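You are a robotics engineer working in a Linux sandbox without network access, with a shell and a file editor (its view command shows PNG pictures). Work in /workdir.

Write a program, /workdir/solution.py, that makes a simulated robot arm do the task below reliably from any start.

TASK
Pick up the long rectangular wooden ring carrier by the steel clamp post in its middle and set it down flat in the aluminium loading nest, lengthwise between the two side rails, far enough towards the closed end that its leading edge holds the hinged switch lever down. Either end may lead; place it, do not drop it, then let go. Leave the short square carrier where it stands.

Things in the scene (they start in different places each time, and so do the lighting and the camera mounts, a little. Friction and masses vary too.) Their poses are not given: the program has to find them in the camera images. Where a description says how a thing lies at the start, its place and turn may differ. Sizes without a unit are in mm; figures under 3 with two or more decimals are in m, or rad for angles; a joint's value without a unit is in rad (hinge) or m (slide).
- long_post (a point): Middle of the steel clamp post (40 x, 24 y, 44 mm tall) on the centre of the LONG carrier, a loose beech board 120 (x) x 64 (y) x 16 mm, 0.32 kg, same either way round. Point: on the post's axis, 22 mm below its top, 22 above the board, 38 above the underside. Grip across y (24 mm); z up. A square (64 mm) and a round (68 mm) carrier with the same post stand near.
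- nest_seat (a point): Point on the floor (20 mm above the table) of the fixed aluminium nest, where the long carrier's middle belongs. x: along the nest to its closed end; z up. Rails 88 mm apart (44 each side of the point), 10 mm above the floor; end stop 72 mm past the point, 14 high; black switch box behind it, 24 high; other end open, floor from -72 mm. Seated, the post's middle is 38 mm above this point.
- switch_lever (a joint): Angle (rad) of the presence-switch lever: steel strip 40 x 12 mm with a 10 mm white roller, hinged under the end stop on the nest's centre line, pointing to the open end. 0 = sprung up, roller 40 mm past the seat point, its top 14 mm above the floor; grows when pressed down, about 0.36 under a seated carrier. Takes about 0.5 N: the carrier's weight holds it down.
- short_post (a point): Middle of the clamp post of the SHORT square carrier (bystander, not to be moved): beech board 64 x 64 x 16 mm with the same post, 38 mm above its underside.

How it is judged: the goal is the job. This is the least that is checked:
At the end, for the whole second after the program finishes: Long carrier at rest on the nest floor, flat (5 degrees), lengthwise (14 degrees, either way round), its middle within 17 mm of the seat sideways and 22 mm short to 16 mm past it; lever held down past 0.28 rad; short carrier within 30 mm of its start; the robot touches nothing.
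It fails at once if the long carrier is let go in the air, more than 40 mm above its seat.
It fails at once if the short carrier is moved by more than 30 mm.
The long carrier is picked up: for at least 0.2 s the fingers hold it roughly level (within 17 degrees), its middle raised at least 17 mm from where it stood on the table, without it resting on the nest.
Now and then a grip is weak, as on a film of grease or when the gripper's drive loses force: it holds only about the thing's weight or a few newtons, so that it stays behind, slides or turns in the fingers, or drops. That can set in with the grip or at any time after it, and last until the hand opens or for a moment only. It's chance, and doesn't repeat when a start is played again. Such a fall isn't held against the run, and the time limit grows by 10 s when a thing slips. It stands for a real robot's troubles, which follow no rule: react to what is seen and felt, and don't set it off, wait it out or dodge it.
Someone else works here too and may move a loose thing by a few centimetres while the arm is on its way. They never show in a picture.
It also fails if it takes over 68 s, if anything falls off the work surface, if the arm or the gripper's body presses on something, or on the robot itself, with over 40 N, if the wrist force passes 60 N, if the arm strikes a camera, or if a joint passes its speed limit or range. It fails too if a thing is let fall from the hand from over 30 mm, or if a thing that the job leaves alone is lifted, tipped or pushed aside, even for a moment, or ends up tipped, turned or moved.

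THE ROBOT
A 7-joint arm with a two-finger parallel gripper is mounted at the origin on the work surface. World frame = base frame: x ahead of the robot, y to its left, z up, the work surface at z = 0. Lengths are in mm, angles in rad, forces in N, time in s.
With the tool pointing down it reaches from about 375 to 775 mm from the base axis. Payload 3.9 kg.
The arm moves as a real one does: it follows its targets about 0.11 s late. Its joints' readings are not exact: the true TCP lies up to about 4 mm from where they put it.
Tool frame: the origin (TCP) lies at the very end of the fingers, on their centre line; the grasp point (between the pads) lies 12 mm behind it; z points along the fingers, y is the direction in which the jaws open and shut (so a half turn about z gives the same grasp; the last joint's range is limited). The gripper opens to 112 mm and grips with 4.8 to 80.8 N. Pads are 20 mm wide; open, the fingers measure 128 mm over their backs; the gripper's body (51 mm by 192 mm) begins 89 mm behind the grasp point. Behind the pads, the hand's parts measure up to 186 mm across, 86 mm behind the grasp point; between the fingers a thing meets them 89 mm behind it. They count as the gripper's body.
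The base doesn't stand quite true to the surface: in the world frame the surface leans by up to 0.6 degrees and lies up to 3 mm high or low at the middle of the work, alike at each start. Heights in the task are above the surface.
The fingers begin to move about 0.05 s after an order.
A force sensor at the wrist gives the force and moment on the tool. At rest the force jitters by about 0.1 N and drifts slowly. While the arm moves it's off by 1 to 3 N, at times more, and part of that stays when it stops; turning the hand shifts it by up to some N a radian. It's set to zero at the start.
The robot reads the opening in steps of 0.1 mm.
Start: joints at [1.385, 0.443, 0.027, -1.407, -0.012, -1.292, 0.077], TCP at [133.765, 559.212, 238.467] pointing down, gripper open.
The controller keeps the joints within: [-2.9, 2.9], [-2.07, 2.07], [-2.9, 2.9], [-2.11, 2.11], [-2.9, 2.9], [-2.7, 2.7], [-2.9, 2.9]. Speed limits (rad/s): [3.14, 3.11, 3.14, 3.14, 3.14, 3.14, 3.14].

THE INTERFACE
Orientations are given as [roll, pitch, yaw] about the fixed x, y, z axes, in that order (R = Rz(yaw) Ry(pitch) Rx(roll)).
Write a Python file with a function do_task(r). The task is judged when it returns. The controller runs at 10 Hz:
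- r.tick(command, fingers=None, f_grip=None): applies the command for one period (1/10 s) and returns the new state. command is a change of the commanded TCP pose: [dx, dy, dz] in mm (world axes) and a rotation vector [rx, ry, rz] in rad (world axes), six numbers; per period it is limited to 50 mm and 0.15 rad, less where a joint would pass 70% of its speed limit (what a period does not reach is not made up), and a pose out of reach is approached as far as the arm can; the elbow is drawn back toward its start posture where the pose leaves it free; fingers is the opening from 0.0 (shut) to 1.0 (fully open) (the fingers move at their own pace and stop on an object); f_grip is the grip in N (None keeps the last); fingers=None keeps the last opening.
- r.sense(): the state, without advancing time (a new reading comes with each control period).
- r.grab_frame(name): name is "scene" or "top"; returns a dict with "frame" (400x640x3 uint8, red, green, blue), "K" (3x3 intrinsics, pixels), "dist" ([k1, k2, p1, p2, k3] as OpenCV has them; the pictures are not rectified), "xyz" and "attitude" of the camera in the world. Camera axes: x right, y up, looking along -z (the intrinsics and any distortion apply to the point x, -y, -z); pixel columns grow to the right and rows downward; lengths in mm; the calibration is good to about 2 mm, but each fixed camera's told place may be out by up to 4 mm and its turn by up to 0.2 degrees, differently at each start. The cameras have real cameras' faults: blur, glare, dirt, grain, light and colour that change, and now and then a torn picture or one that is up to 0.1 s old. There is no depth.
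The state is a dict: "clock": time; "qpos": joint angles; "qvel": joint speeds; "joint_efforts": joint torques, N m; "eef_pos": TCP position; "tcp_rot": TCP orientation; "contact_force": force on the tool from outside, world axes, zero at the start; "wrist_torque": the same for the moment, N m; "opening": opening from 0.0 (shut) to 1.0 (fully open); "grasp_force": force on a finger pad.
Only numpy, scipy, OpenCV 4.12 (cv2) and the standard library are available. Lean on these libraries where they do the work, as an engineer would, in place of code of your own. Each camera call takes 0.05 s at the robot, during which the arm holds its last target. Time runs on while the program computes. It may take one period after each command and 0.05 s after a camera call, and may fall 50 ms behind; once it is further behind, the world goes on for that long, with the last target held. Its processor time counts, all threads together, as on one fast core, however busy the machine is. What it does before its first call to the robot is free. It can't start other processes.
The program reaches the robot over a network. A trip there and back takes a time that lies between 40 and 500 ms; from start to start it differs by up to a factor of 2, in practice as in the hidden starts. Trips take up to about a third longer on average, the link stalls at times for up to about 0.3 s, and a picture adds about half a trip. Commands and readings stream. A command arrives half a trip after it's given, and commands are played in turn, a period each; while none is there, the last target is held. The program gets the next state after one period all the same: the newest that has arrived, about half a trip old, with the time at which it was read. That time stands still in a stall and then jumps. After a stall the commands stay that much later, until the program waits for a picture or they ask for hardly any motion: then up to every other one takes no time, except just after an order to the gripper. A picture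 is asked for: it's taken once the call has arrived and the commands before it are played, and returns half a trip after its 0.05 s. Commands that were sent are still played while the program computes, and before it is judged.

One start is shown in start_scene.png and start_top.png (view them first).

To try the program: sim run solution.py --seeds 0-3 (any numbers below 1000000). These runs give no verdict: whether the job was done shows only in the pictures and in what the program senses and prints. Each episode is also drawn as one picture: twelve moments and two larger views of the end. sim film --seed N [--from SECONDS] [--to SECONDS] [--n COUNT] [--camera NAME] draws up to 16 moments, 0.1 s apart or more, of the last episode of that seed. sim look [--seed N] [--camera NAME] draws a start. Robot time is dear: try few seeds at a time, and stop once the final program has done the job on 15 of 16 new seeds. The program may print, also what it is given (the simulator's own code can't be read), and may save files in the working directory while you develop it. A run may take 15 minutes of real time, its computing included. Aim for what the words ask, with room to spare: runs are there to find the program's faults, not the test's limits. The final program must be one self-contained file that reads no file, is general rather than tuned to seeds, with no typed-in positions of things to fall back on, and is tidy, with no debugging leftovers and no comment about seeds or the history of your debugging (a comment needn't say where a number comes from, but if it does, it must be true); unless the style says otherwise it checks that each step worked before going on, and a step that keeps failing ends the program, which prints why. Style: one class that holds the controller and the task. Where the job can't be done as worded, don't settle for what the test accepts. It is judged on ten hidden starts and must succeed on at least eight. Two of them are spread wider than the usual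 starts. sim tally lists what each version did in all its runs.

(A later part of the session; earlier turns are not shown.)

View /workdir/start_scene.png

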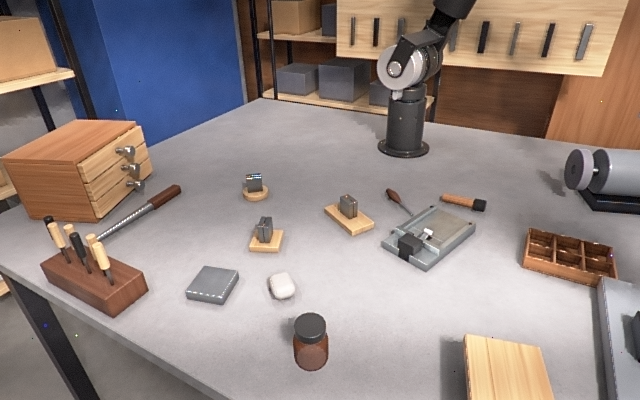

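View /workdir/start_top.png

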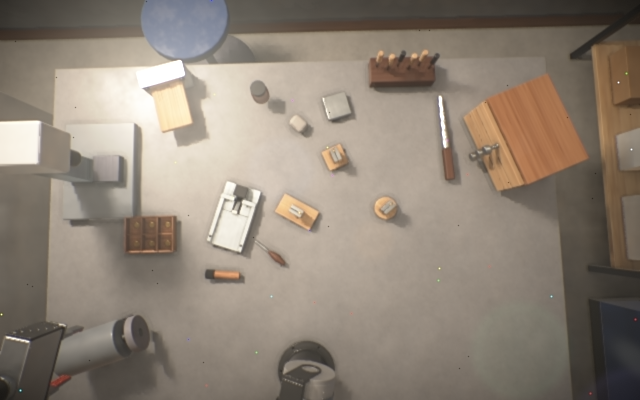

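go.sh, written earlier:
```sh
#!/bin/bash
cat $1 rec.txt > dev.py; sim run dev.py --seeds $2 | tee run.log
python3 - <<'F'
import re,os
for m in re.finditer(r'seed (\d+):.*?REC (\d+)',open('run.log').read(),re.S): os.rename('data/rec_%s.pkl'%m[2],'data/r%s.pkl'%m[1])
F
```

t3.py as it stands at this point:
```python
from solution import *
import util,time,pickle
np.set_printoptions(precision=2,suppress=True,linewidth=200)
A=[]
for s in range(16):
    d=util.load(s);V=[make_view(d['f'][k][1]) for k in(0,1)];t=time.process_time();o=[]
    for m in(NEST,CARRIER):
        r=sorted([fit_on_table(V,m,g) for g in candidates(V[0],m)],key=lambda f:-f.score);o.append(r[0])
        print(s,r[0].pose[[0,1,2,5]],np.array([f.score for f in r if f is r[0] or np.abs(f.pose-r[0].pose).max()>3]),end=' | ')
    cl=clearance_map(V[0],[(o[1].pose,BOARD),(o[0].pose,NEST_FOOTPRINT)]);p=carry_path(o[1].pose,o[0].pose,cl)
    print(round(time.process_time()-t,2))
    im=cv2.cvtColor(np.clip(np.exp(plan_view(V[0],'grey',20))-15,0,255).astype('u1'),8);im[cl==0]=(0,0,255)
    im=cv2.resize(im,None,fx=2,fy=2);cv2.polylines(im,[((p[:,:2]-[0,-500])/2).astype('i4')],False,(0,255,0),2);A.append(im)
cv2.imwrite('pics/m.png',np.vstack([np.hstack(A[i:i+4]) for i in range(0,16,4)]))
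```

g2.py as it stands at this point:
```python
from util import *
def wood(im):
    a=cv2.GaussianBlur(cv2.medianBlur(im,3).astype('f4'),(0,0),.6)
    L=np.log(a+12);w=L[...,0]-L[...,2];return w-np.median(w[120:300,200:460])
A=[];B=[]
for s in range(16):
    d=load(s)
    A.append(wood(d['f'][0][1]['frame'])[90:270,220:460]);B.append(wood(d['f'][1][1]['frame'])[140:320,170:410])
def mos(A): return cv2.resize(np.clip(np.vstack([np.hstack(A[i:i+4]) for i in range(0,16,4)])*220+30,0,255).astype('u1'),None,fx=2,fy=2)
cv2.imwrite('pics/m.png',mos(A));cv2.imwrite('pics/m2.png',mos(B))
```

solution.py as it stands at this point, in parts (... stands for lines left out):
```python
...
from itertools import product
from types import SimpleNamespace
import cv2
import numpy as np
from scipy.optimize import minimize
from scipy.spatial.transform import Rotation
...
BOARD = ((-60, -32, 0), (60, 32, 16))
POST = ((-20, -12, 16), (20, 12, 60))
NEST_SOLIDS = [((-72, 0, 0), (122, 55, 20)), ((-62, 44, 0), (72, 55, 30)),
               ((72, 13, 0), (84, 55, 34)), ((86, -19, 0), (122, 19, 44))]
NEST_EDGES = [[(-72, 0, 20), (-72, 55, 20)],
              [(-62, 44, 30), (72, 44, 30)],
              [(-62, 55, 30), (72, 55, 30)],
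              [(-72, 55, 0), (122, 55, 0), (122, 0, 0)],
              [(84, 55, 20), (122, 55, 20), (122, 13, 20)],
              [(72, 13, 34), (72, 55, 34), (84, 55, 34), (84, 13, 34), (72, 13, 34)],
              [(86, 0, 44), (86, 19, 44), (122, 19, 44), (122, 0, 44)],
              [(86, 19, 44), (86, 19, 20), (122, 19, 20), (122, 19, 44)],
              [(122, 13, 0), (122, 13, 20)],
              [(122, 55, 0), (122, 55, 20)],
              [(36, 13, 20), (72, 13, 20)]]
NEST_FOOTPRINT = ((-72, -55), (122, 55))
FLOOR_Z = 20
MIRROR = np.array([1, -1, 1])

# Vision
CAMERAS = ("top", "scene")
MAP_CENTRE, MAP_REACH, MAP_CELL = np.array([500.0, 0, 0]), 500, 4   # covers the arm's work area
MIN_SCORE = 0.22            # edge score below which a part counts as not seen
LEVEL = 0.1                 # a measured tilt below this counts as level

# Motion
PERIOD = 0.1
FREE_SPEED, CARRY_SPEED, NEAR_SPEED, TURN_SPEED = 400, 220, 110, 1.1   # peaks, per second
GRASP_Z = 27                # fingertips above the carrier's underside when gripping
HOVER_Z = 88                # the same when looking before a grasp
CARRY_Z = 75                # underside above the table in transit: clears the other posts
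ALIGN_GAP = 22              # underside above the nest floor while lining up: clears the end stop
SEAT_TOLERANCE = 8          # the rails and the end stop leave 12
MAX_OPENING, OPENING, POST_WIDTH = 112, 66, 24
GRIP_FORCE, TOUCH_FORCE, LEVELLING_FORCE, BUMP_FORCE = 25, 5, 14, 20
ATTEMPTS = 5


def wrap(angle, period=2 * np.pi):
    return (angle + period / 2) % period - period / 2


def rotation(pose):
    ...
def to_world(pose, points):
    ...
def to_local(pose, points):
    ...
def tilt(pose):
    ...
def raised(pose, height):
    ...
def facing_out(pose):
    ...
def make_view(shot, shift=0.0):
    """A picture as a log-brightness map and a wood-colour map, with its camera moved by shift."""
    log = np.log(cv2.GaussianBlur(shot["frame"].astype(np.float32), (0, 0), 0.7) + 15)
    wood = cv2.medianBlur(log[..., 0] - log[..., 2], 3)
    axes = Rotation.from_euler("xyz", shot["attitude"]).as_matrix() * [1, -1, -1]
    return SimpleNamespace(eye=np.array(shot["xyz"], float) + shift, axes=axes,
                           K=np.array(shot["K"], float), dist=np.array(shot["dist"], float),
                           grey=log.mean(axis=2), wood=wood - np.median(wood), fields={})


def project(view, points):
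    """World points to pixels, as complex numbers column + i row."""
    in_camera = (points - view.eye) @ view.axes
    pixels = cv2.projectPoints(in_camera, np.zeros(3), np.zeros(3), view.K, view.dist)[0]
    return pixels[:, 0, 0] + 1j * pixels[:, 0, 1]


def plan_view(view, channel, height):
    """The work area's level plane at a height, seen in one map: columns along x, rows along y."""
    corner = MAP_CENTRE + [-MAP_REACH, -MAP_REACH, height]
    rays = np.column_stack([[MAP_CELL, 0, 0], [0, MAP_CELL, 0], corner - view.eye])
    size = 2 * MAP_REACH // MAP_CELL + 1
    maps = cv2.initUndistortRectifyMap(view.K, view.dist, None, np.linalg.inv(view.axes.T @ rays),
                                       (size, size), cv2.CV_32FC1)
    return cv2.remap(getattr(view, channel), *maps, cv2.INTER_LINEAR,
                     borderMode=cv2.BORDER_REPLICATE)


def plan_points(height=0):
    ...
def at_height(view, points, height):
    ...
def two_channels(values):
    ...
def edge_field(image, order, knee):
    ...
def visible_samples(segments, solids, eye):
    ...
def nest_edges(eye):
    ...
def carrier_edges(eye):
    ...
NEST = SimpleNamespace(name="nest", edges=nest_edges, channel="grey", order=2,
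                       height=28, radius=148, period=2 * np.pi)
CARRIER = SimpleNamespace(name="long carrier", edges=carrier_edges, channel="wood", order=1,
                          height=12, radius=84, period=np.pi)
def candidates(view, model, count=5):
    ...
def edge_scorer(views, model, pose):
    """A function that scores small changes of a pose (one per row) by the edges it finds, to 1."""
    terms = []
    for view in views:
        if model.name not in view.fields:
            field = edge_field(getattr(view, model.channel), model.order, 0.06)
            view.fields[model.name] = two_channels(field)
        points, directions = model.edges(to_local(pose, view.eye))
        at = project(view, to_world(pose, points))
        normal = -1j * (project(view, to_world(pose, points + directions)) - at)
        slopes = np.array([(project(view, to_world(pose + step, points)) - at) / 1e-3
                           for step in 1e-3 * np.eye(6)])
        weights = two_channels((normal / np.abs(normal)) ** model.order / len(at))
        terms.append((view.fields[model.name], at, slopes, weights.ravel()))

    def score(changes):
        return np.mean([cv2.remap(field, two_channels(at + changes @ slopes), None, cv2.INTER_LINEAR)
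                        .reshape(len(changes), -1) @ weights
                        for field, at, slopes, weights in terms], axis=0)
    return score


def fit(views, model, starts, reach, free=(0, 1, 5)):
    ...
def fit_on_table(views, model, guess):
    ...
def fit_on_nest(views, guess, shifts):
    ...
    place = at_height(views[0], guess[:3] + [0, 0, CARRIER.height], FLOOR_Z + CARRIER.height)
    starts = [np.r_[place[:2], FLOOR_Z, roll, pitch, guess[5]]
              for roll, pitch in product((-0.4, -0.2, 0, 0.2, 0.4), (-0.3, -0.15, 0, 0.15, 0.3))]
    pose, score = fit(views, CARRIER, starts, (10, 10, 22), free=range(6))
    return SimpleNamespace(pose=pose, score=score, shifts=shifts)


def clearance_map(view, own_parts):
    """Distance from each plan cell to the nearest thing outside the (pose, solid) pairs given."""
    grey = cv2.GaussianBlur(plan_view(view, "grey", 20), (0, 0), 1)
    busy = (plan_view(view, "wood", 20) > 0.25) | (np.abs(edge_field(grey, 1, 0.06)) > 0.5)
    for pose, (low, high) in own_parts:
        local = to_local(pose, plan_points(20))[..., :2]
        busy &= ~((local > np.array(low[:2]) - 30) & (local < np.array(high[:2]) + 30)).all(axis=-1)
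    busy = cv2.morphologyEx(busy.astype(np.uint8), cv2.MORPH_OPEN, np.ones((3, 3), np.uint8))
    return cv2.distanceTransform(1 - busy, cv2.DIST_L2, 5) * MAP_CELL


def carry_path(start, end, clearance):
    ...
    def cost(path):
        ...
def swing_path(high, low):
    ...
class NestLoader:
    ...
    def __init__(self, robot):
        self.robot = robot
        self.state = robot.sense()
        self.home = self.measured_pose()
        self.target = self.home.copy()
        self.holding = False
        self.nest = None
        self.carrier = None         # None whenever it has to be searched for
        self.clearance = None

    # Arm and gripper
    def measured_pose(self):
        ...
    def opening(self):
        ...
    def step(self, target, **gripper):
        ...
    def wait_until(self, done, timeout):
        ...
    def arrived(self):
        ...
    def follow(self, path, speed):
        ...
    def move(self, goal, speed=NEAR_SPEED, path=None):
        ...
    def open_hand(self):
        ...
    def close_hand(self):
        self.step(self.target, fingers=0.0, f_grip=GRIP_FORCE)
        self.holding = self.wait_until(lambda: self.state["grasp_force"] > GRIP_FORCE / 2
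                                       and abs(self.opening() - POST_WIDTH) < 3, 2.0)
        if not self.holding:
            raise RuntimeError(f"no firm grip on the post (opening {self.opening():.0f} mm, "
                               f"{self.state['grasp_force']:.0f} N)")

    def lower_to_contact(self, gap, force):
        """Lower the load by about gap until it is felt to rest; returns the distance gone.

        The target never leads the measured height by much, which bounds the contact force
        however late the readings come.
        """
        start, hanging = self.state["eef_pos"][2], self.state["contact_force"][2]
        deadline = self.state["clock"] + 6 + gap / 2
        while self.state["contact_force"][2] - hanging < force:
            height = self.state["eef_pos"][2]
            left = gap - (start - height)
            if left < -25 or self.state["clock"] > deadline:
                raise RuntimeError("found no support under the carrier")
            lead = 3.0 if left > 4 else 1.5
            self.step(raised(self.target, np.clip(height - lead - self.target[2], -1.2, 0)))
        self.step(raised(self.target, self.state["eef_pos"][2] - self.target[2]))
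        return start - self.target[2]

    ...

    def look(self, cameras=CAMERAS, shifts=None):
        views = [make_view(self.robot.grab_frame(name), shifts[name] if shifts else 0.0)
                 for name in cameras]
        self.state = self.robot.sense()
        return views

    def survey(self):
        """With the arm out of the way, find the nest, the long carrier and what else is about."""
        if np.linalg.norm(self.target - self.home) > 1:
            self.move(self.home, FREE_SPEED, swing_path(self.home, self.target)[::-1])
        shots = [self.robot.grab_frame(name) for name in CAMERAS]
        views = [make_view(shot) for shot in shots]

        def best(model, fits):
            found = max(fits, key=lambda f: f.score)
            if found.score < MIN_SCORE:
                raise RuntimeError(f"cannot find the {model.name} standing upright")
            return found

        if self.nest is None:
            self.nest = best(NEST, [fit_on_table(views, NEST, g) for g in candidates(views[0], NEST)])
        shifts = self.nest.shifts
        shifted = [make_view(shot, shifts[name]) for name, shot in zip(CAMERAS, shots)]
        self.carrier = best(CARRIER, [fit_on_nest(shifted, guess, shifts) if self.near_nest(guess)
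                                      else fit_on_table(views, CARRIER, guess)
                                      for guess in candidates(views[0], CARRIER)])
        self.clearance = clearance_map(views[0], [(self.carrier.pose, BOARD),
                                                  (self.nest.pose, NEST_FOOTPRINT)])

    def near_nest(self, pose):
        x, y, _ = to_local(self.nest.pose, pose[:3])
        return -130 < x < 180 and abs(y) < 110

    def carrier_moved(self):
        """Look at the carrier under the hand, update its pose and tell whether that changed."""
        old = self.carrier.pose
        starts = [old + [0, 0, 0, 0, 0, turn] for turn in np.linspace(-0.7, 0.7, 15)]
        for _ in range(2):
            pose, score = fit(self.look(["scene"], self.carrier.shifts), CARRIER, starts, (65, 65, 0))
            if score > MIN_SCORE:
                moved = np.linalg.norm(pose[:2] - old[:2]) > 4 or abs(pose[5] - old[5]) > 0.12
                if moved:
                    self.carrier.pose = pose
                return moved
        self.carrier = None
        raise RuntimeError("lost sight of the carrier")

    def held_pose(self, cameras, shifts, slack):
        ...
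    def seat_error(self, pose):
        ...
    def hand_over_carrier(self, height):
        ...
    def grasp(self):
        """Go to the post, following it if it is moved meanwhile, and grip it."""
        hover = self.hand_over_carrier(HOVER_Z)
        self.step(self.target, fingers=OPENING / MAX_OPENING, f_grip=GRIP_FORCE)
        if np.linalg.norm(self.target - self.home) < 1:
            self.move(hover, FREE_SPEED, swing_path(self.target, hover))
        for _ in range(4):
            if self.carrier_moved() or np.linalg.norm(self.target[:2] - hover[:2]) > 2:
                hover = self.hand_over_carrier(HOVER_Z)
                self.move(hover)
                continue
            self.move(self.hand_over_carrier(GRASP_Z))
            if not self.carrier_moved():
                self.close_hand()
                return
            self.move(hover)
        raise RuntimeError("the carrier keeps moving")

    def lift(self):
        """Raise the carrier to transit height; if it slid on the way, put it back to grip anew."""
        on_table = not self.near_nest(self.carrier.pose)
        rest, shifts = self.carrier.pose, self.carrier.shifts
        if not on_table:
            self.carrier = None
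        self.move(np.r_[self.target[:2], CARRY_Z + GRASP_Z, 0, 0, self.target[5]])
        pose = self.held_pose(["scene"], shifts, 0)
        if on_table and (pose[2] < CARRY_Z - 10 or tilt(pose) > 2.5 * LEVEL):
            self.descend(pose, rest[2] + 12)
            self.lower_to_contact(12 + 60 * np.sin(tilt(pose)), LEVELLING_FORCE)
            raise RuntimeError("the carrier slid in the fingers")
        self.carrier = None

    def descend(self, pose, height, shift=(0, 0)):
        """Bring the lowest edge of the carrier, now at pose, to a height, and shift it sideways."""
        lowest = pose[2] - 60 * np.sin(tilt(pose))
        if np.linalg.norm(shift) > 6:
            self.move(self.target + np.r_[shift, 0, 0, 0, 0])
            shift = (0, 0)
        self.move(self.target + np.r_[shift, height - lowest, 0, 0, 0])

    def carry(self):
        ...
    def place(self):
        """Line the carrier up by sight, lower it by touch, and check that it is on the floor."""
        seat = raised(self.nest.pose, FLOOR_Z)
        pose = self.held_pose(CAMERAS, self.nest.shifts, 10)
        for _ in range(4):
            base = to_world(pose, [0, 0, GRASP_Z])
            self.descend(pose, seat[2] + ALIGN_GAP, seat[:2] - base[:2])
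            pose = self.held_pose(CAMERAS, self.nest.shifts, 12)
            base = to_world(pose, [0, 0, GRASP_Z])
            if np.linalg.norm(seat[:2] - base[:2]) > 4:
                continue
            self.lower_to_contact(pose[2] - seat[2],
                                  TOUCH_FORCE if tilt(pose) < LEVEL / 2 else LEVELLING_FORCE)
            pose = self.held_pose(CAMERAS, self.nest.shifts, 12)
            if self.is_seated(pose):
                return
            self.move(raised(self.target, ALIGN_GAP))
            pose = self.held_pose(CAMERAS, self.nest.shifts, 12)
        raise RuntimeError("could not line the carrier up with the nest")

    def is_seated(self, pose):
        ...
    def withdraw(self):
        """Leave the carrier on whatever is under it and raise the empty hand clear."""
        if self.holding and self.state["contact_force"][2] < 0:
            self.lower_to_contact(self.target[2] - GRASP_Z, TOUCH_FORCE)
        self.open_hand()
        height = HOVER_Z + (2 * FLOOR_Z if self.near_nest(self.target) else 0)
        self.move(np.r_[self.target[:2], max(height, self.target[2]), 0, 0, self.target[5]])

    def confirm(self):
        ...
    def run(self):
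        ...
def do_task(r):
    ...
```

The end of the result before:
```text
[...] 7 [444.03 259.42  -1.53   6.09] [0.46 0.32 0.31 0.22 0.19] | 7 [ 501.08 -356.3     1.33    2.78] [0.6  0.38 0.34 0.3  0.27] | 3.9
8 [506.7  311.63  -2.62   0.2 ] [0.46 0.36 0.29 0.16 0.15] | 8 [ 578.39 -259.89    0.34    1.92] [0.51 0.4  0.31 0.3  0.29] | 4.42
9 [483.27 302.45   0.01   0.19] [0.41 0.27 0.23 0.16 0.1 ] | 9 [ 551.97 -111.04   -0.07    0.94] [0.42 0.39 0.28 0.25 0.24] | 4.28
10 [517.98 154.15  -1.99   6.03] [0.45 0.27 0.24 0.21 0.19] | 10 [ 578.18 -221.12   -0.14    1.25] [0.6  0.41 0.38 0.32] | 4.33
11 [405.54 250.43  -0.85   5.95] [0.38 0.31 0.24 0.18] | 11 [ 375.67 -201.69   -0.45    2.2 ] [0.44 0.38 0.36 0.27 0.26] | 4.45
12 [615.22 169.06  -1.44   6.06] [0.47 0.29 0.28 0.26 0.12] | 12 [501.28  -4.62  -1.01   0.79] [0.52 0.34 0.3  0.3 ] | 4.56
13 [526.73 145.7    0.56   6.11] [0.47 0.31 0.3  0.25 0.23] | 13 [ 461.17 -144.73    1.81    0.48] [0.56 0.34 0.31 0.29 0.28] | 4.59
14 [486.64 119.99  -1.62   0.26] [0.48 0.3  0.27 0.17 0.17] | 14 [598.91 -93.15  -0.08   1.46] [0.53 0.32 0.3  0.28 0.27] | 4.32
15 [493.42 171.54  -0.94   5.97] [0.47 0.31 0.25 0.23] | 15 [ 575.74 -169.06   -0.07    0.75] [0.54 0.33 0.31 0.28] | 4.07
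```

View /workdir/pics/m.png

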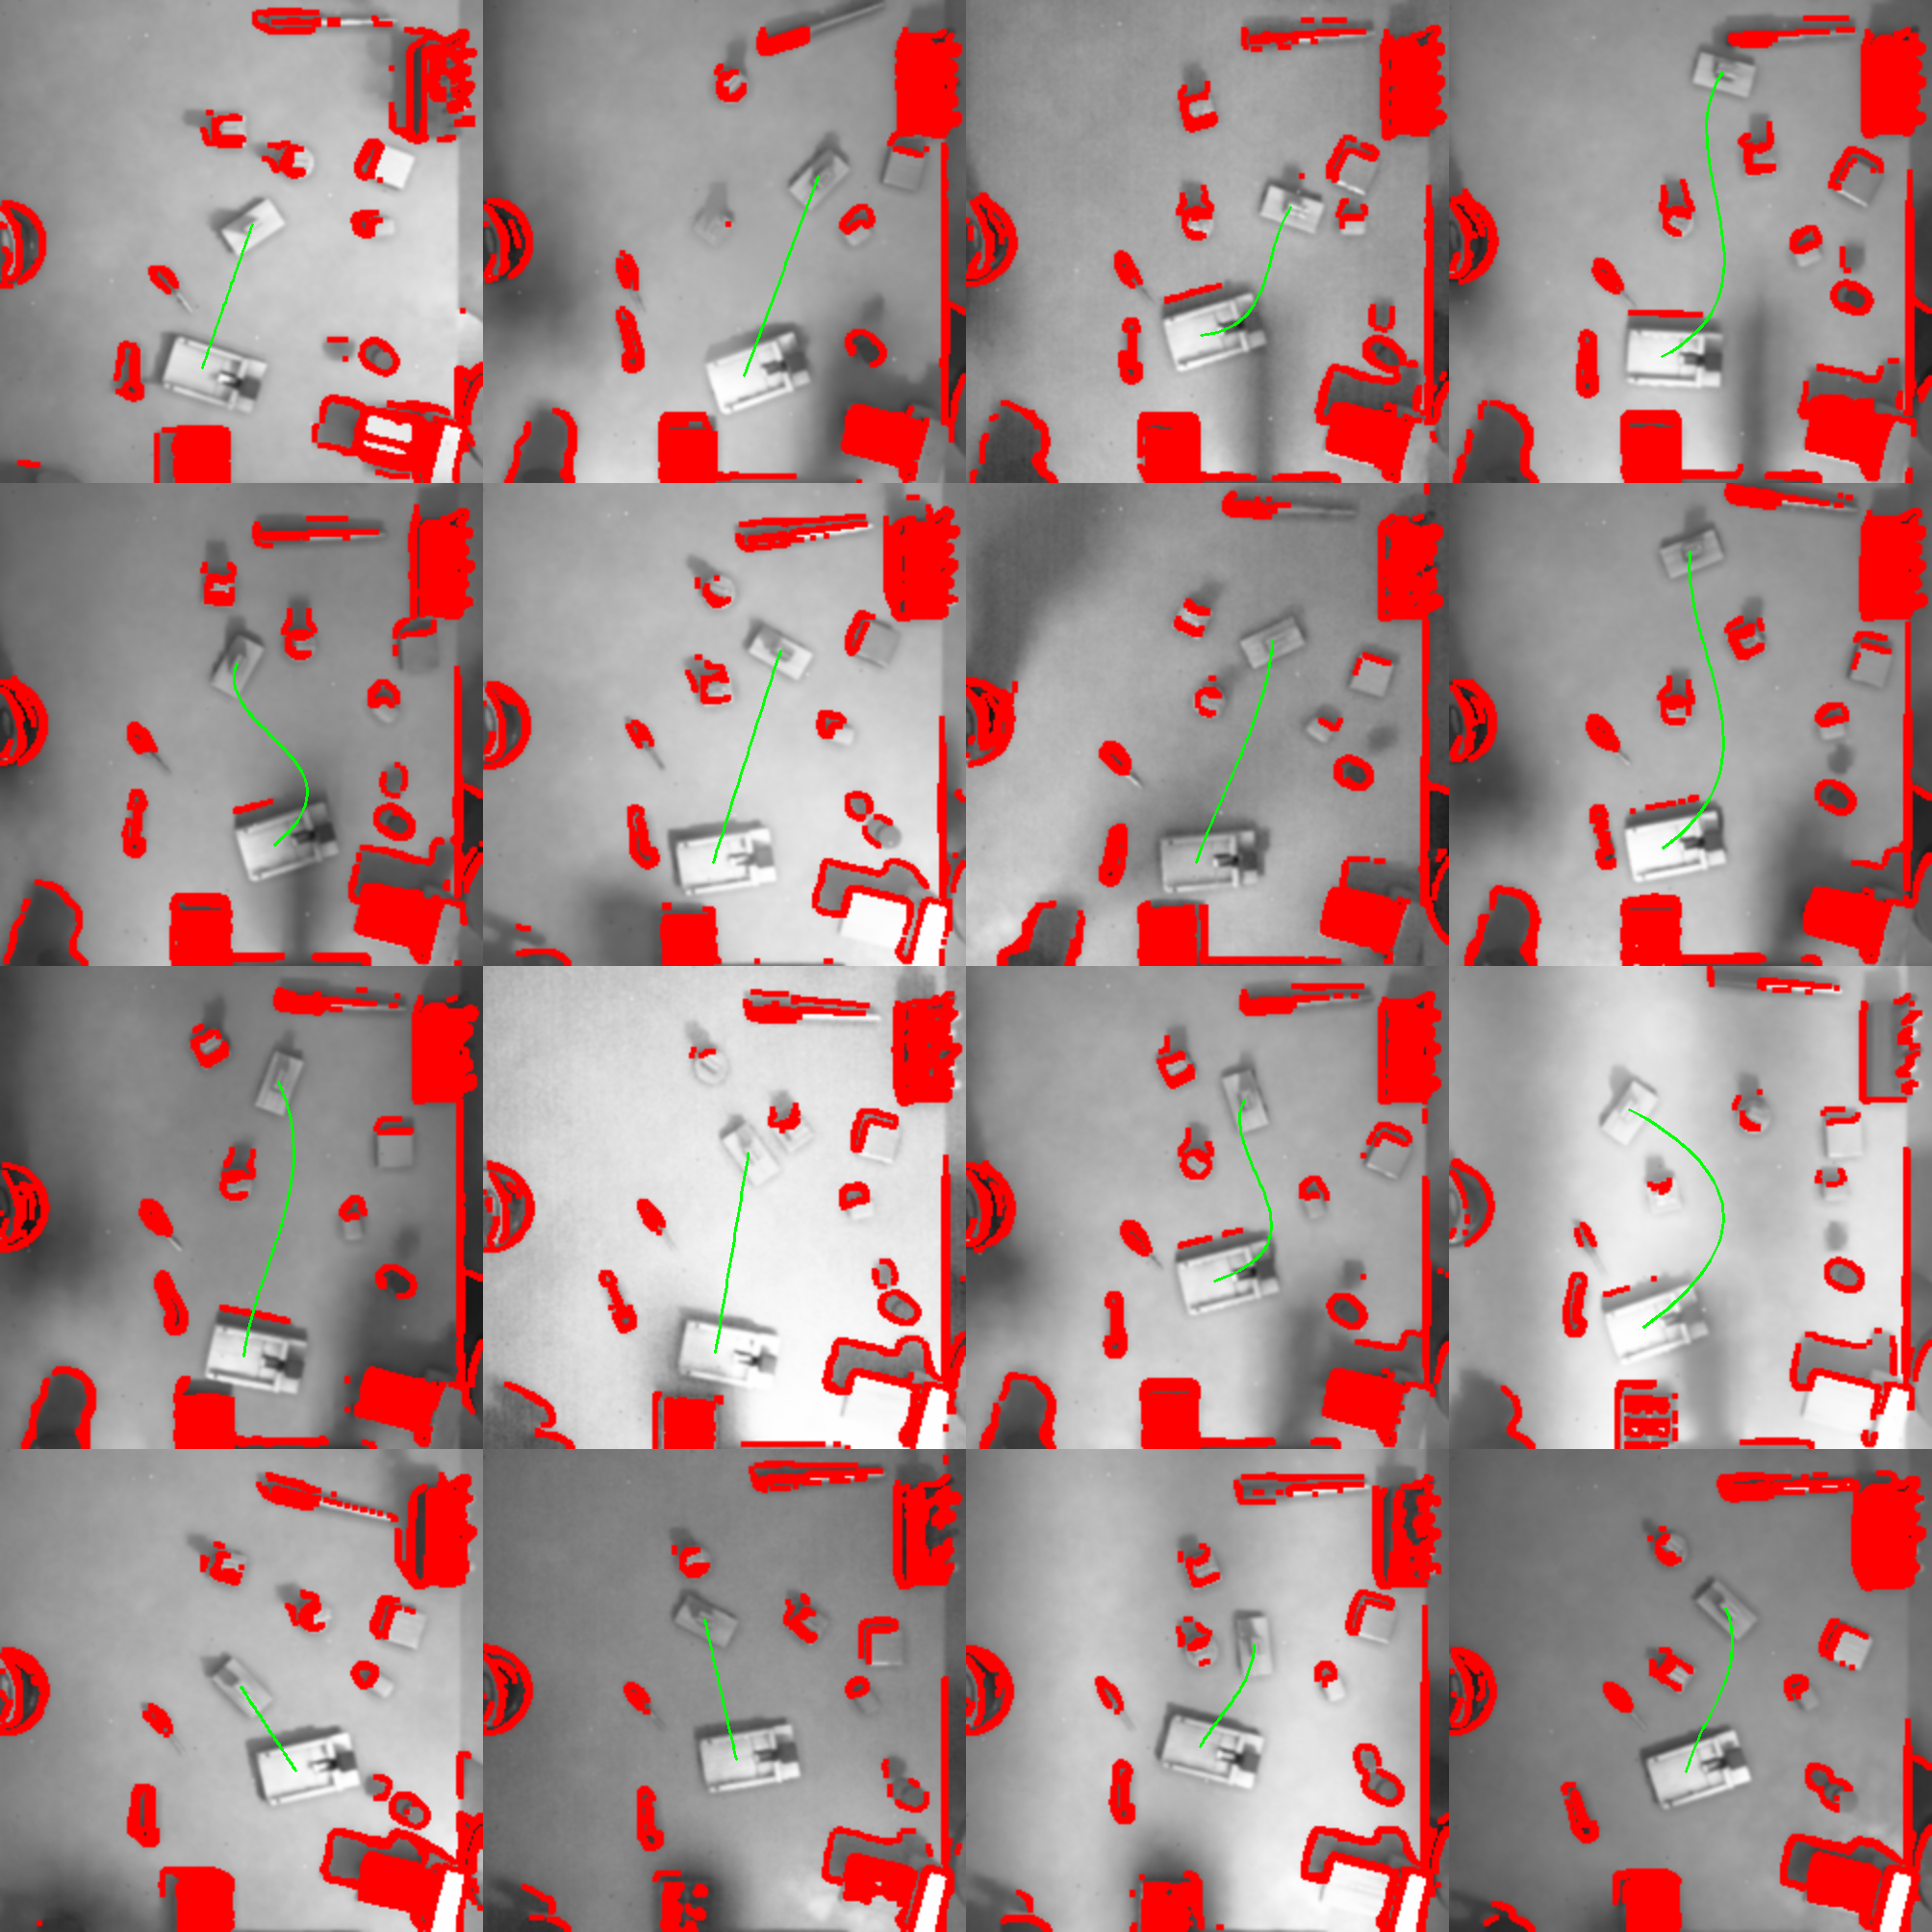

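```bash
cd /workdir; python3 - <<'E'
s=open('solution.py').read()
s=s.replace('''def clearance_map(view, own_parts):
    """Distance from each plan cell to the nearest thing outside the (pose, solid) pairs given."""''','''def wood_at_both_ends(view, pose):
    """1 if both ends of the long board look like wood, falling to 0 if one does not."""
    ends = []
    for side in (1, -1):
        points = list(product(side * np.array([38, 46, 54]), (-22, -11, 0, 11, 22), [BOARD[1][2]]))
        pixels = two_channels(project(view, to_world(pose, points)))
        ends.append(np.median(cv2.remap(view.wood, pixels, None, cv2.INTER_LINEAR)))
    return np.clip(min(ends) / max(0.4 * max(ends), 0.08), 0, 1)


def clearance_map(view, own_parts):
    """Distance from each plan cell to the nearest thing outside the (pose, box, margin) given."""''')
s=s.replace('> 0.25) | (np','> 0.15) | (np').replace('for pose, (low, high) in own_parts','for pose, (low, high), margin in own_parts')
s=s.replace('''        busy &= ~((local > np.array(low[:2]) - 30) & (local < np.array(high[:2]) + 30)).all(axis=-1)''','''        busy &= ((local + margin < low[:2]) | (local - margin > high[:2])).any(axis=-1)''')
s=s.replace('(self.carrier.pose, BOARD),','(self.carrier.pose, BOARD, 25),').replace('(self.nest.pose, NEST_FOOTPRINT)]','(self.nest.pose, NEST_FOOTPRINT, 55)]')
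s=s.replace('''        self.carrier = best(CARRIER, [fit_on_nest(shifted, guess, shifts) if self.near_nest(guess)
                                      else fit_on_table(views, CARRIER, guess)
                                      for guess in candidates(views[0], CARRIER)])
''','''        fits = [fit_on_nest(shifted, guess, shifts) if self.near_nest(guess)
                else fit_on_table(views, CARRIER, guess) for guess in candidates(views[0], CARRIER)]
        for found in fits:
            found.score *= wood_at_both_ends(views[0], found.pose)
        self.carrier = best(CARRIER, fits)
''')
open('solution.py','w').write(s)
E
sed -i 's/o\[1\].pose,BOARD)/o[1].pose,BOARD,25)/;s/NEST_FOOTPRINT)/NEST_FOOTPRINT,55)/;s/\[f.score for/[f.score*(1 if m is NEST else wood_at_both_ends(V[0],f.pose)) for/' t3.py
python3 -m cProfile -s tottime t3.py | head -34 | cut -c1-200
cat > t4.py <<'E'
from solution import *
import pickle,time
np.set_printoptions(precision=2,suppress=True,linewidth=200)
log,fr=pickle.load(open('data/r2.pkl','rb'))
class R:
    k=0
    def grab_frame(s,n): s.st=fr[s.k+(n=='scene')][2]; return fr[s.k+(n=='scene')][1]
    def sense(s): return s.st
r=R();r.st=fr[0][2];L=NestLoader(r);L.survey();print(L.carrier,L.nest)
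for r.k in(2,4): t=time.time();print(L.carrier_moved(),L.carrier.pose,time.time()-t)
r.k=6;print(L.held_pose(['scene'],L.carrier.shifts,0),L.measured_pose())
for r.k in(8,10,12): t=time.time();p=L.held_pose(CAMERAS,L.nest.shifts,20);print(L.seat_error(p),p,L.measured_pose(),time.time()-t)
r.k=14;V=L.look(CAMERAS,L.nest.shifts);f=fit_on_nest(V,L.nest.pose+[15,0,0,0,0,0],None);print(L.seat_error(f.pose),f)
E
python3 t4.py
```

```text
0 [420.34 265.41  -2.94   0.32] [0.42 0.28 0.24 0.17 0.13] | 0 [524.64 -32.2   -1.42   2.53] [0.5  0.37 0.   0.   0.  ] | 4.52
1 [543.91 281.18   1.74   5.94] [0.42 0.26 0.25 0.21 0.18] | 1 [ 696.36 -132.3     2.98    2.35] [0.55 0.39 0.37] | 4.48
2 [489.76 197.01  -0.07   5.99] [0.42 0.27 0.22 0.22 0.19] | 2 [674.97 -68.4    0.49   0.34] [0.53 0.41 0.   0.33] | 3.66
3 [442.79 241.77  -1.41   0.06] [0.47 0.31 0.23 0.19 0.18] | 3 [ 568.19 -348.83    0.51    0.25] [0.52 0.35 0.   0.32 0.  ] | 3.78
4 [570.34 252.47  -0.42   5.98] [0.42 0.25 0.21 0.19] | 4 [ 492.   -125.1     0.64    2.08] [0.57 0.36 0.35 0.   0.  ] | 4.23
5 [478.57 288.34  -0.67   6.13] [0.47 0.29 0.28 0.1 ] | 5 [ 618.07 -151.1    -0.05    0.52] [0.53 0.35 0.   0.  ] | 3.72
6 [479.13 288.31  -2.42   6.2 ] [0.43 0.3  0.25 0.22] | 6 [ 637.99 -172.18    0.09    2.73] [0.53 0.36 0.32 0.   0.  ] | 3.94
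7 [444.03 259.42  -1.53   6.09] [0.46 0.32 0.31 0.22 0.19] | 7 [ 501.08 -356.3     1.33    2.78] [0.6  0.38 0.34 0.   0.  ] | 3.41
8 [506.7  311.63  -2.62   0.2 ] [0.46 0.36 0.29 0.16 0.15] | 8 [ 578.39 -259.89    0.34    1.92] [0.51 0.4  0.31 0.   0.  ] | 3.52
9 [483.27 302.45   0.01   0.19] [0.41 0.27 0.23 0.16 0.1 ] | 9 [ 551.97 -111.04   -0.07    0.94] [0.42 0.39 0.01 0.25 0.  ] | 3.49
10 [517.98 154.15  -1.99   6.03] [0.45 0.27 0.24 0.21 0.19] | 10 [ 578.18 -221.12   -0.14    1.25] [0.6  0.41 0.38 0.  ] | 3.42
11 [405.54 250.43  -0.85   5.95] [0.38 0.31 0.24 0.18] | 11 [ 375.67 -201.69   -0.45    2.2 ] [0.44 0.38 0.36 0.   0.03] | 3.38
12 [615.22 169.06  -1.44   6.06] [0.47 0.29 0.28 0.26 0.12] | 12 [501.28  -4.62  -1.01   0.79] [0.52 0.34 0.   0.3 ] | 3.53
13 [526.73 145.7    0.56   6.11] [0.47 0.31 0.3  0.25 0.23] | 13 [ 461.17 -144.73    1.81    0.48] [0.56 0.   0.   0.   0.  ] | 3.46
14 [486.64 119.99  -1.62   0.26] [0.48 0.3  0.27 0.17 0.17] | 14 [598.91 -93.15  -0.08   1.46] [0.53 0.32 0.   0.   0.  ] | 3.59
15 [493.42 171.54  -0.94   5.97] [0.47 0.31 0.25 0.23] | 15 [ 575.74 -169.06   -0.07    0.75] [0.54 0.33 0.   0.  ] | 3.55
         4522399 function calls (4505909 primitive calls) in 37.594 seconds

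   Ordered by: internal time

   ncalls  tottime  percall  cumtime  percall filename:lineno(function)
     1680   18.507    0.011   18.507    0.011 {matchTemplate}
    53221    3.338    0.000    3.338    0.000 {method 'reduce' of 'numpy.ufunc' objects}
     2320    2.298    0.001    7.538    0.003 solution.py:138(visible_samples)
      512    0.710    0.001    0.710    0.001 {method 'argmax' of 'numpy.ndarray' objects}
    62880    0.647    0.000    1.168    0.000 _shape_base_impl.py:1211(tile)
     5266    0.568    0.000    0.568    0.000 {projectPoints}
    10978    0.561    0.000    0.707    0.000 solution.py:60(rotation)
      112    0.503    0.004    0.551    0.005 solution.py:131(edge_field)
    63200    0.485    0.000    0.563    0.000 numeric.py:910(outer)
       32    0.443    0.014   28.140    0.879 solution.py:182(candidates)
    68496    0.419    0.000    1.086    0.000 _linalg.py:2623(norm)
    12263    0.402    0.000    1.525    0.000 solution.py:224(score)
    12489    0.334    0.000    0.334    0.000 {remap}
namespace(pose=array([674.97, -68.4 ,   0.49,   0.  ,   0.  ,   0.34]), score=np.float64(0.5265365756047904), shifts={'top': array([-2.61,  3.03,  0.49]), 'scene': array([ 2.71, -2.71,  0.49])}) namespace(pose=array([489.76, 197.01,  -0.07,   0.  ,   0.  ,   5.99]), score=np.float64(0.4185798801092013), shifts={'top': array([-0.51,  1.77, -0.07]), 'scene': array([ 0.72, -1.66, -0.07])})
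True [690.86 -76.07   0.49   0.     0.     0.29] 0.14266729354858398
True [692.46 -81.04   0.49   0.     0.     0.41] 0.14292526245117188
[677.98 -71.5   74.11   0.     0.     0.34] [677.98 -71.5  105.87  -0.    -0.     0.34]
(array([13.25,  3.2 , 56.12]), np.float64(-0.0006494036866548925)) [503.37 196.29  76.05   0.    -0.06  -0.29] [489.97 195.1  104.37   0.     0.    -0.29] 0.2721827030181885
(array([15.41,  2.28, 20.12]), np.float64(-0.00019151745171086532)) [505.17 194.78  40.04   0.    -0.05  -0.29] [490.   194.99  69.06  -0.     0.    -0.29] 0.27635669708251953
(array([21.19,  6.42,  7.48]), np.float64(0.0009139086621079429)) [511.89 197.1   27.4    0.    -0.12  -0.29] [491.11 196.26  51.84   0.    -0.    -0.29] 0.27742958068847656
(array([22.02,  4.4 ,  5.84]), np.float64(0.004058669875431242)) namespace(pose=array([512.11, 194.92,  25.76,  -0.04,  -0.17,   6.  ]), score=np.float64(0.4894470274448395), shifts=None)
```

```bash
cd /workdir; cat >> t4.py <<'E'
def crop(f,sh,pose,h=200):
    v=make_view(f,sh);im=cv2.resize(f['frame'],None,fx=6,fy=6,interpolation=cv2.INTER_CUBIC)
    p,_=CARRIER.edges(to_local(pose,v.eye))
    w=cv2.cvtColor(cv2.resize(np.clip(v.wood*250+40,0,255).astype('u1'),None,fx=6,fy=6),8)
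    c=project(v,to_world(pose,[[0,0,20]]))[0]*6;o=[]
    for i in(im,w):
        for z in project(v,to_world(pose,p)): cv2.circle(i,(int((z.real+.5)*6),int((z.imag+.5)*6)),1,(255,0,0),-1)
        o.append(cv2.getRectSubPix(i,(2*h,2*h),(c.real,c.imag)))
    return np.vstack(o)
r.k=0;L.survey();A=[crop(fr[1][1],L.carrier.shifts['scene'],L.carrier.pose)]
for r.k in(2,4): L.carrier_moved();A.append(crop(fr[r.k+1][1],L.carrier.shifts['scene'],L.carrier.pose))
r.k=8;p=L.held_pose(CAMERAS,L.nest.shifts,20);A+=[crop(fr[8][1],L.nest.shifts['top'],p),crop(fr[9][1],L.nest.shifts['scene'],p)]
cv2.imwrite('pics/m.png',np.hstack(A)[...,::-1])
E
python3 t4.py >/dev/null
```

View /workdir/pics/m.png

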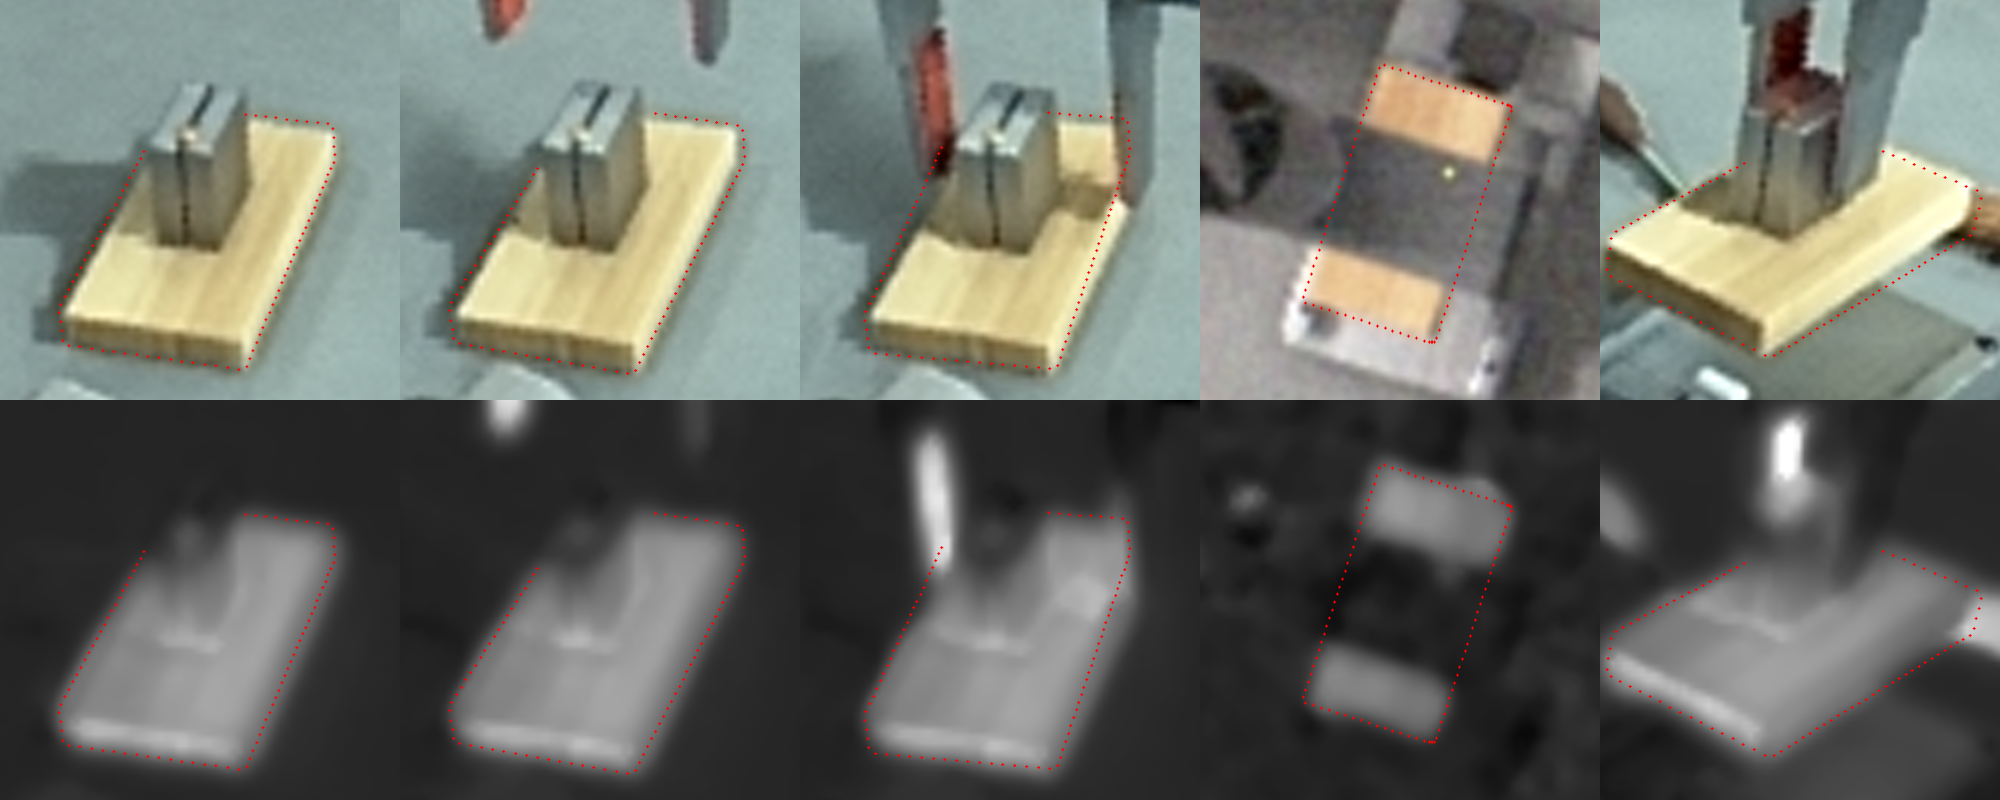

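```bash
cd /workdir; python3 - <<'E'
s=open('solution.py').read()
def rep(a,b):
    global s
    assert s.count(a)==1,a
    s=s.replace(a,b)
def block(a,b,new):
    global s
    i=s.index(a);j=s.index(b,i);s=s[:i]+new+s[j:]
rep('wood=wood - np.median(wood), fields={})','wood=wood - np.median(wood),\n                           clear=np.ones(wood.shape, np.uint8), fields={})')
rep('two_channels(field)\n        points','two_channels(field * view.clear)\n        points')
rep('''def plan_view(''','''def mask_hand(view, hand, opening):
    """Mark the pixels that the fingers and the gripper's body cover."""
    finger = np.array([(-13, opening / 2 - 3, -3), (13, opening / 2 + 14, 101)])
    for box in (finger, finger * MIRROR, HAND_BODY):
        corners = two_channels(project(view, to_world(hand, list(product(*zip(*box))))))
        cv2.fillConvexPoly(view.clear, cv2.convexHull(np.round(corners).astype(np.int32)), 0)


def plan_view(''')
rep('FLOOR_Z = 20\n','HAND_BODY = ((-26, -96, 101), (26, 96, 190))\nFLOOR_Z = 20\n')
rep('GRIP_FORCE, TOUCH_FORCE, LEVELLING_FORCE, BUMP_FORCE = 25, 5, 14, 20\n','GRIP_FORCE, BUMP_FORCE = 25, 20\nPRESS_FORCE = 10            # enough to level a carrier that hangs askew in the fingers\n')
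rep('MIN_SCORE = 0.22 ','MIN_SCORE = 0.24 ')
rep('LEVEL = 0.1  ','LEVEL = 0.12 ')
rep('        self.clearance = None\n','        self.clearance = None\n        self.regripped = False\n')
block('    def lower_to_contact','    def survey','''    def lower_to_contact(self, gap):
        """Lower the load until it is felt to rest, but not much further than the expected gap.

        The target never leads the measured height by much, which bounds the contact force
        however late the readings come.
        """
        start, hanging = self.state["eef_pos"][2], self.state["contact_force"][2]
        deadline = self.state["clock"] + 10 + gap / 2
        while self.state["contact_force"][2] - hanging < PRESS_FORCE:
            height = self.state["eef_pos"][2]
            left = gap - (start - height)
            if left < -8 or self.state["clock"] > deadline:
                break
            lead = 3.0 if left > 3 else 1.8
            self.step(raised(self.target, np.clip(height - lead - self.target[2], -1.2, 0)))
        self.step(raised(self.target, self.state["eef_pos"][2] - self.target[2]))

    # Looking

    def look(self, cameras, shifts):
        views = [make_view(self.robot.grab_frame(name), shifts[name]) for name in cameras]
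        self.step(self.target)
        for view in views:
            mask_hand(view, self.measured_pose(), self.opening())
        return views

''')
rep('def carrier_moved(self):','def carrier_moved(self, tolerance):')
rep('moved = np.linalg.norm(pose[:2] - old[:2]) > 4 or abs(pose[5] - old[5]) > 0.12','moved = max(np.linalg.norm(pose[:2] - old[:2]), 36 * abs(pose[5] - old[5])) > tolerance')
block('        for _ in range(4):\n            if self.carrier_moved','    def descend','''        for _ in range(6):
            self.carrier_moved(4)
            hover = self.hand_over_carrier(HOVER_Z)
            if np.allclose(self.target, hover, atol=0.01):
                self.move(self.hand_over_carrier(GRASP_Z))
                if not self.carrier_moved(9):
                    self.close_hand()
                    return
            self.move(hover)
        raise RuntimeError("the carrier keeps moving")

    def lift(self):
        """Raise the carrier to transit height; if it slid on the way, put it back to grip anew."""
        start = self.carrier
        if self.near_nest(start.pose):
            self.carrier = None
        self.move(np.r_[self.target[:2], CARRY_Z + GRASP_Z, 0, 0, self.target[5]])
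        if self.carrier is not None and not self.regripped:
            pose = self.held_pose(["scene"], start.shifts, 5)
            if pose[2] < CARRY_Z - 12 or tilt(pose) > 2 * LEVEL:
                self.regripped = True
                self.descend(pose, start.pose[2] + 10)
                self.lower_to_contact(10 + 60 * np.sin(tilt(pose)))
                self.open_hand()
                raise RuntimeError("the carrier slid in the fingers")
        self.carrier = None

''')
block('            self.lower_to_contact(pose[2] - seat[2],','            pose = self.held','            self.lower_to_contact(pose[2] - seat[2])\n')
rep('''        if self.holding and self.state["contact_force"][2] < 0:
            self.lower_to_contact(self.target[2] - GRASP_Z, TOUCH_FORCE)''','''        if self.holding:
            self.lower_to_contact(self.target[2] - GRASP_Z)''')
open('solution.py','w').write(s)
E
sed -i 's/carrier_moved()/carrier_moved(2)/g;s/    def sense/    def tick(s,*a,**k): return s.st\n    def sense/' t4.py; python3 t4.py | tail -7
cat > dbg.txt <<'E'

np.set_printoptions(precision=2,suppress=True,linewidth=200)
_fit=fit;_on=[False]
def fit(*a,**k):
    p,s=_fit(*a,**k)
    if _on[0]: print('    fit',len(a[0]),p,round(s,2))
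    return p,s
def _w(n):
    f=getattr(NestLoader,n)
    def g(self,*a,**k):
        _on[0]=n!='survey'
        o=f(self,*a,**k)
        print(n,round(self.state['clock'],1),self.measured_pose()[[0,1,2,5]],self.state['contact_force'],*((self.nest.pose,round(self.nest.score,2),self.carrier.pose,round(self.carrier.score,2)) if n=='survey' else ()))
        return o
    setattr(NestLoader,n,g)
for _n in('survey','grasp','carry','lower_to_contact'): _w(_n)
E
cat solution.py dbg.txt > d.py; ./go.sh d.py 0-3
```

```text
True [690.86 -76.07   0.49   0.     0.     0.29] 0.1271228790283203
False [690.86 -76.07   0.49   0.     0.     0.29] 0.12449169158935547
[677.98 -71.5   74.74   0.     0.03   0.34] [677.98 -71.5  105.87  -0.    -0.     0.34]
(array([15.53,  4.29, 57.39]), np.float64(-0.0006494036866548925)) [505.87 196.67  77.32   0.    -0.06  -0.29] [489.97 195.1  104.37   0.     0.    -0.29] 0.24097943305969238
(array([15.46,  3.09, 21.18]), np.float64(-0.00019151745171086532)) [505.46 195.55  41.1    0.    -0.05  -0.29] [490.   194.99  69.06  -0.     0.    -0.29] 0.23754549026489258
(array([21.9 ,  4.55,  4.74]), np.float64(0.0009139086621079429)) [512.04 195.1   24.66   0.    -0.17  -0.29] [491.11 196.26  51.84   0.    -0.    -0.29] 0.2374112606048584
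(array([22.12,  4.  ,  5.55]), np.float64(0.01675160367338613)) namespace(pose=array([512.1 , 194.52,  25.48,  -0.06,  -0.18,   6.01]), score=np.float64(0.46243512630462646), shifts=None)
seed 0: ran (29.69 s, 0.88 s of it while the program computed)
  peaks (forces smoothed over 0.04 s; joint_speed as a share of its limit): {'wrist_N': 10.43, 'joint_speed': 0.19}
  printed:
    survey 0.0 [133.61 558.87 237.85   1.34] [0. 0. 0.] [543.91 281.18   1.74   0.     0.     5.94] 0.42 [ 696.36 -132.3     2.98    0.      0.      2.35] 0.55
        fit 1 [ 696.55 -132.09    2.98    0.      0.      2.34] 0.52
        fit 1 [ 696.07 -132.09    2.98    0.      0.      2.34] 0.52
    grasp 10.5 [ 696.04 -131.89   29.01   -0.79] [  4.58 -13.71  -2.74]
        fit 1 [ 694.28 -131.98   75.43    0.      0.02   -0.79] 0.5
    carry 16.3 [544.18 282.25 102.82  -0.34] [  6.13 -10.59  -3.39]
        fit 2 [548.41 283.58  82.36   0.    -0.02  -0.34] 0.34
        fit 2 [545.18 280.53  43.04   0.    -0.03  -0.34] 0.31
    lower_to_contact 23.7 [540.21 279.14  45.74  -0.34] [ 4.07 -9.66 10.31]
        fit 2 [545.16 281.5   25.19   0.    -0.06  -0.34] 0.36
        fit 2 [546.24 281.34  25.99   0.    -0.05   5.93] 0.33
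    Seated: +2.1 mm along, +0.9 mm across, +4.3 mm up, turned -0.5 deg, tilted 3.1 deg.
    REC 74778 28.15
seed 1: stopped at 52.37 s: the force at the wrist passed 60 N (52.37 s, 0.89 s of it while the program computed)
  peaks (forces smoothed over 0.04 s; joint_speed as a share of its limit): {'wrist_N': 60.6, 'joint_speed': 0.17}
  printed:
    survey 0.0 [133.62 558.88 237.82   1.34] [0. 0. 0.] [420.34 265.41  -2.94   0.     0.     0.32] 0.42 [524.64 -32.2   -1.42   0.     0.     2.53] 0.5
        fit 1 [524.83 -31.9   -1.42   0.     0.     2.54] 0.57
        fit 1 [525.   -31.78  -1.42   0.     0.     2.53] 0.54
    grasp 10.6 [524.67 -32.07  26.19  -0.61] [-8.65  2.29 -0.11]
        fit 1 [530.41 -26.86  76.16   0.     0.    -0.61] 0.57
    carry 16.2 [420.55 265.73 102.66   0.32] [-5.35 -0.74 -3.7 ]
        fit 2 [425.85 271.08  78.13   0.     0.01   0.32] 0.33
        fit 2 [422.75 264.3   41.76   0.     0.01   0.32] 0.35
    lower_to_contact 29.9 [414.62 260.02  33.34   0.32] [-6.5  -0.37 15.38]
        fit 2 [423.   264.71  22.54   0.    -0.03   0.32] 0.36
        fit 2 [422.13 264.88  44.06   0.     0.02   0.32] 0.36
        fit 2 [420.5  264.74  40.38   0.     0.01   0.32] 0.36
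    lower_to_contact 40.2 [412.56 260.68  33.44   0.32] [-7.87  1.27 11.68]
        fit 2 [420.36 265.53  22.43   0.    -0.     0.32] 0.37
        fit 2 [419.55 264.92  45.32   0.     0.03   0.32] 0.36
        fit 2 [420.43 265.14  39.82   0.     0.01   0.32] 0.37
    lower_to_contact 50.5 [412.65 260.99  33.33   0.32] [-8.39 -0.33 16.3 ]
        fit 2 [421.77 266.61  20.16   0.    -0.06   0.32] 0.37
seed 2: ran (36.08 s, 0.98 s of it while the program computed)
  peaks (forces smoothed over 0.04 s; joint_speed as a share of its limit): {'wrist_N': 18.12, 'joint_speed': 0.19}; upsets: ['long was moved 19 mm at 4.7 s']
  printed:
    survey 0.0 [133.6  558.9  237.83   1.34] [0. 0. 0.] [489.76 197.01  -0.07   0.     0.     5.99] 0.42 [674.97 -68.4    0.49   0.     0.     0.34] 0.53
        fit 1 [690.65 -76.29   0.49   0.     0.     0.3 ] 0.55
        fit 1 [690.76 -76.23   0.49   0.     0.     0.29] 0.55
        fit 1 [690.51 -74.96   0.49   0.     0.     0.26] 0.43
    grasp 10.5 [690.12 -75.75  26.26   0.3 ] [-3.87 -0.13  5.92]
    Attempt 1 failed at 11.8 s: the carrier slipped out of the fingers.
        fit 1 [698.9  -76.37   0.49   0.     0.     0.3 ] 0.54
        fit 1 [698.77 -76.47   0.49   0.     0.     0.3 ] 0.54
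        fit 1 [698.06 -73.8    0.49   0.     0.     0.23] 0.42
    grasp 17.3 [698.7  -76.8   27.79   0.3 ] [-1.49 -0.34  0.1 ]
        fit 1 [704.   -76.18  76.58   0.    -0.03   0.3 ] 0.5
    carry 22.3 [490.05 197.49 102.86  -0.29] [-2.75 -0.69 -2.83]
        fit 2 [495.99 200.68  73.66   0.    -0.08  -0.29] 0.34
        fit 2 [491.5  198.45  51.83   0.     0.07  -0.29] 0.39
    lower_to_contact 30.5 [485.89 193.27  46.35  -0.29] [-6.49  0.19 14.14]
        fit 2 [493.26 200.    22.17   0.    -0.05  -0.29] 0.43
        fit 2 [493.36 199.85  22.28   0.    -0.06   6.01] 0.44
    Seated: +2.6 mm along, +3.8 mm across, +2.4 mm up, turned +1.0 deg, tilted 3.2 deg.
    REC 68515 34.4667
seed 3: stopped at 68.00 s: out of time (68.0 s, 0.88 s of it while the program computed)
  peaks (forces smoothed over 0.04 s; joint_speed as a share of its limit): {'wrist_N': 4.59, 'joint_speed': 0.19}; upsets: ['long was moved 25 mm at 5.2 s']
  printed:
    survey 0.0 [133.6  558.88 237.83   1.34] [0. 0. 0.] [442.79 241.77  -1.41   0.     0.     0.06] 0.47 [ 568.19 -348.83    0.51    0.      0.      0.25] 0.52
        fit 1 [ 555.8  -330.68    0.51    0.      0.      0.2 ] 0.53
        fit 1 [ 556.02 -330.45    0.51    0.      0.      0.19] 0.53
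        fit 1 [ 556.39 -329.63    0.51    0.      0.      0.18] 0.47
    grasp 11.4 [ 555.41 -329.8    26.28    0.2 ] [ 0.33 -1.25  1.53]
        fit 1 [ 558.62 -335.45   78.01    0.     -0.02    0.2 ] 0.49
    carry 18.5 [443.33 241.93 102.7    0.06] [ 0.2  -1.93 -4.25]
        fit 2 [451.98 239.15  68.36   0.    -0.25   0.06] 0.31
        fit 2 [450.48 242.51  56.46   0.    -0.24   0.06] 0.29
    lower_to_contact 32.1 [440.46 244.85  43.25   0.06] [ 0.31 -1.9  -3.7 ]
        fit 2 [448.58 252.53  16.12   0.    -0.21   0.06] 0.3
        fit 2 [449.41 252.35  22.8    0.    -0.3    0.06] 0.3
        fit 2 [451.8  231.77  64.9    0.    -0.27   0.06] 0.3
        fit 2 [449.41 243.79  60.32   0.    -0.25   0.06] 0.32
    lower_to_contact 52.0 [439.77 245.4   43.19   0.06] [ 0.42 -2.01 -3.73]
        fit 2 [447.49 252.56  10.64   0.    -0.28   0.06] 0.3
        fit 2 [450.27 252.52  22.9    0.    -0.31   0.06] 0.3
        fit 2 [451.31 231.53  62.93   0.    -0.31   0.06] 0.31
    Attempt 1 failed at 57.5 s: could not line the carrier up with the nest.
seed 0 drawn, picture: /workdir/pics/film_21_0.png
seed 1 drawn, picture: /workdir/pics/film_21_1.png
seed 2 drawn, picture: /workdir/pics/film_21_2.png
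seed 3 drawn, picture: /workdir/pics/film_21_3.png
4 run
```

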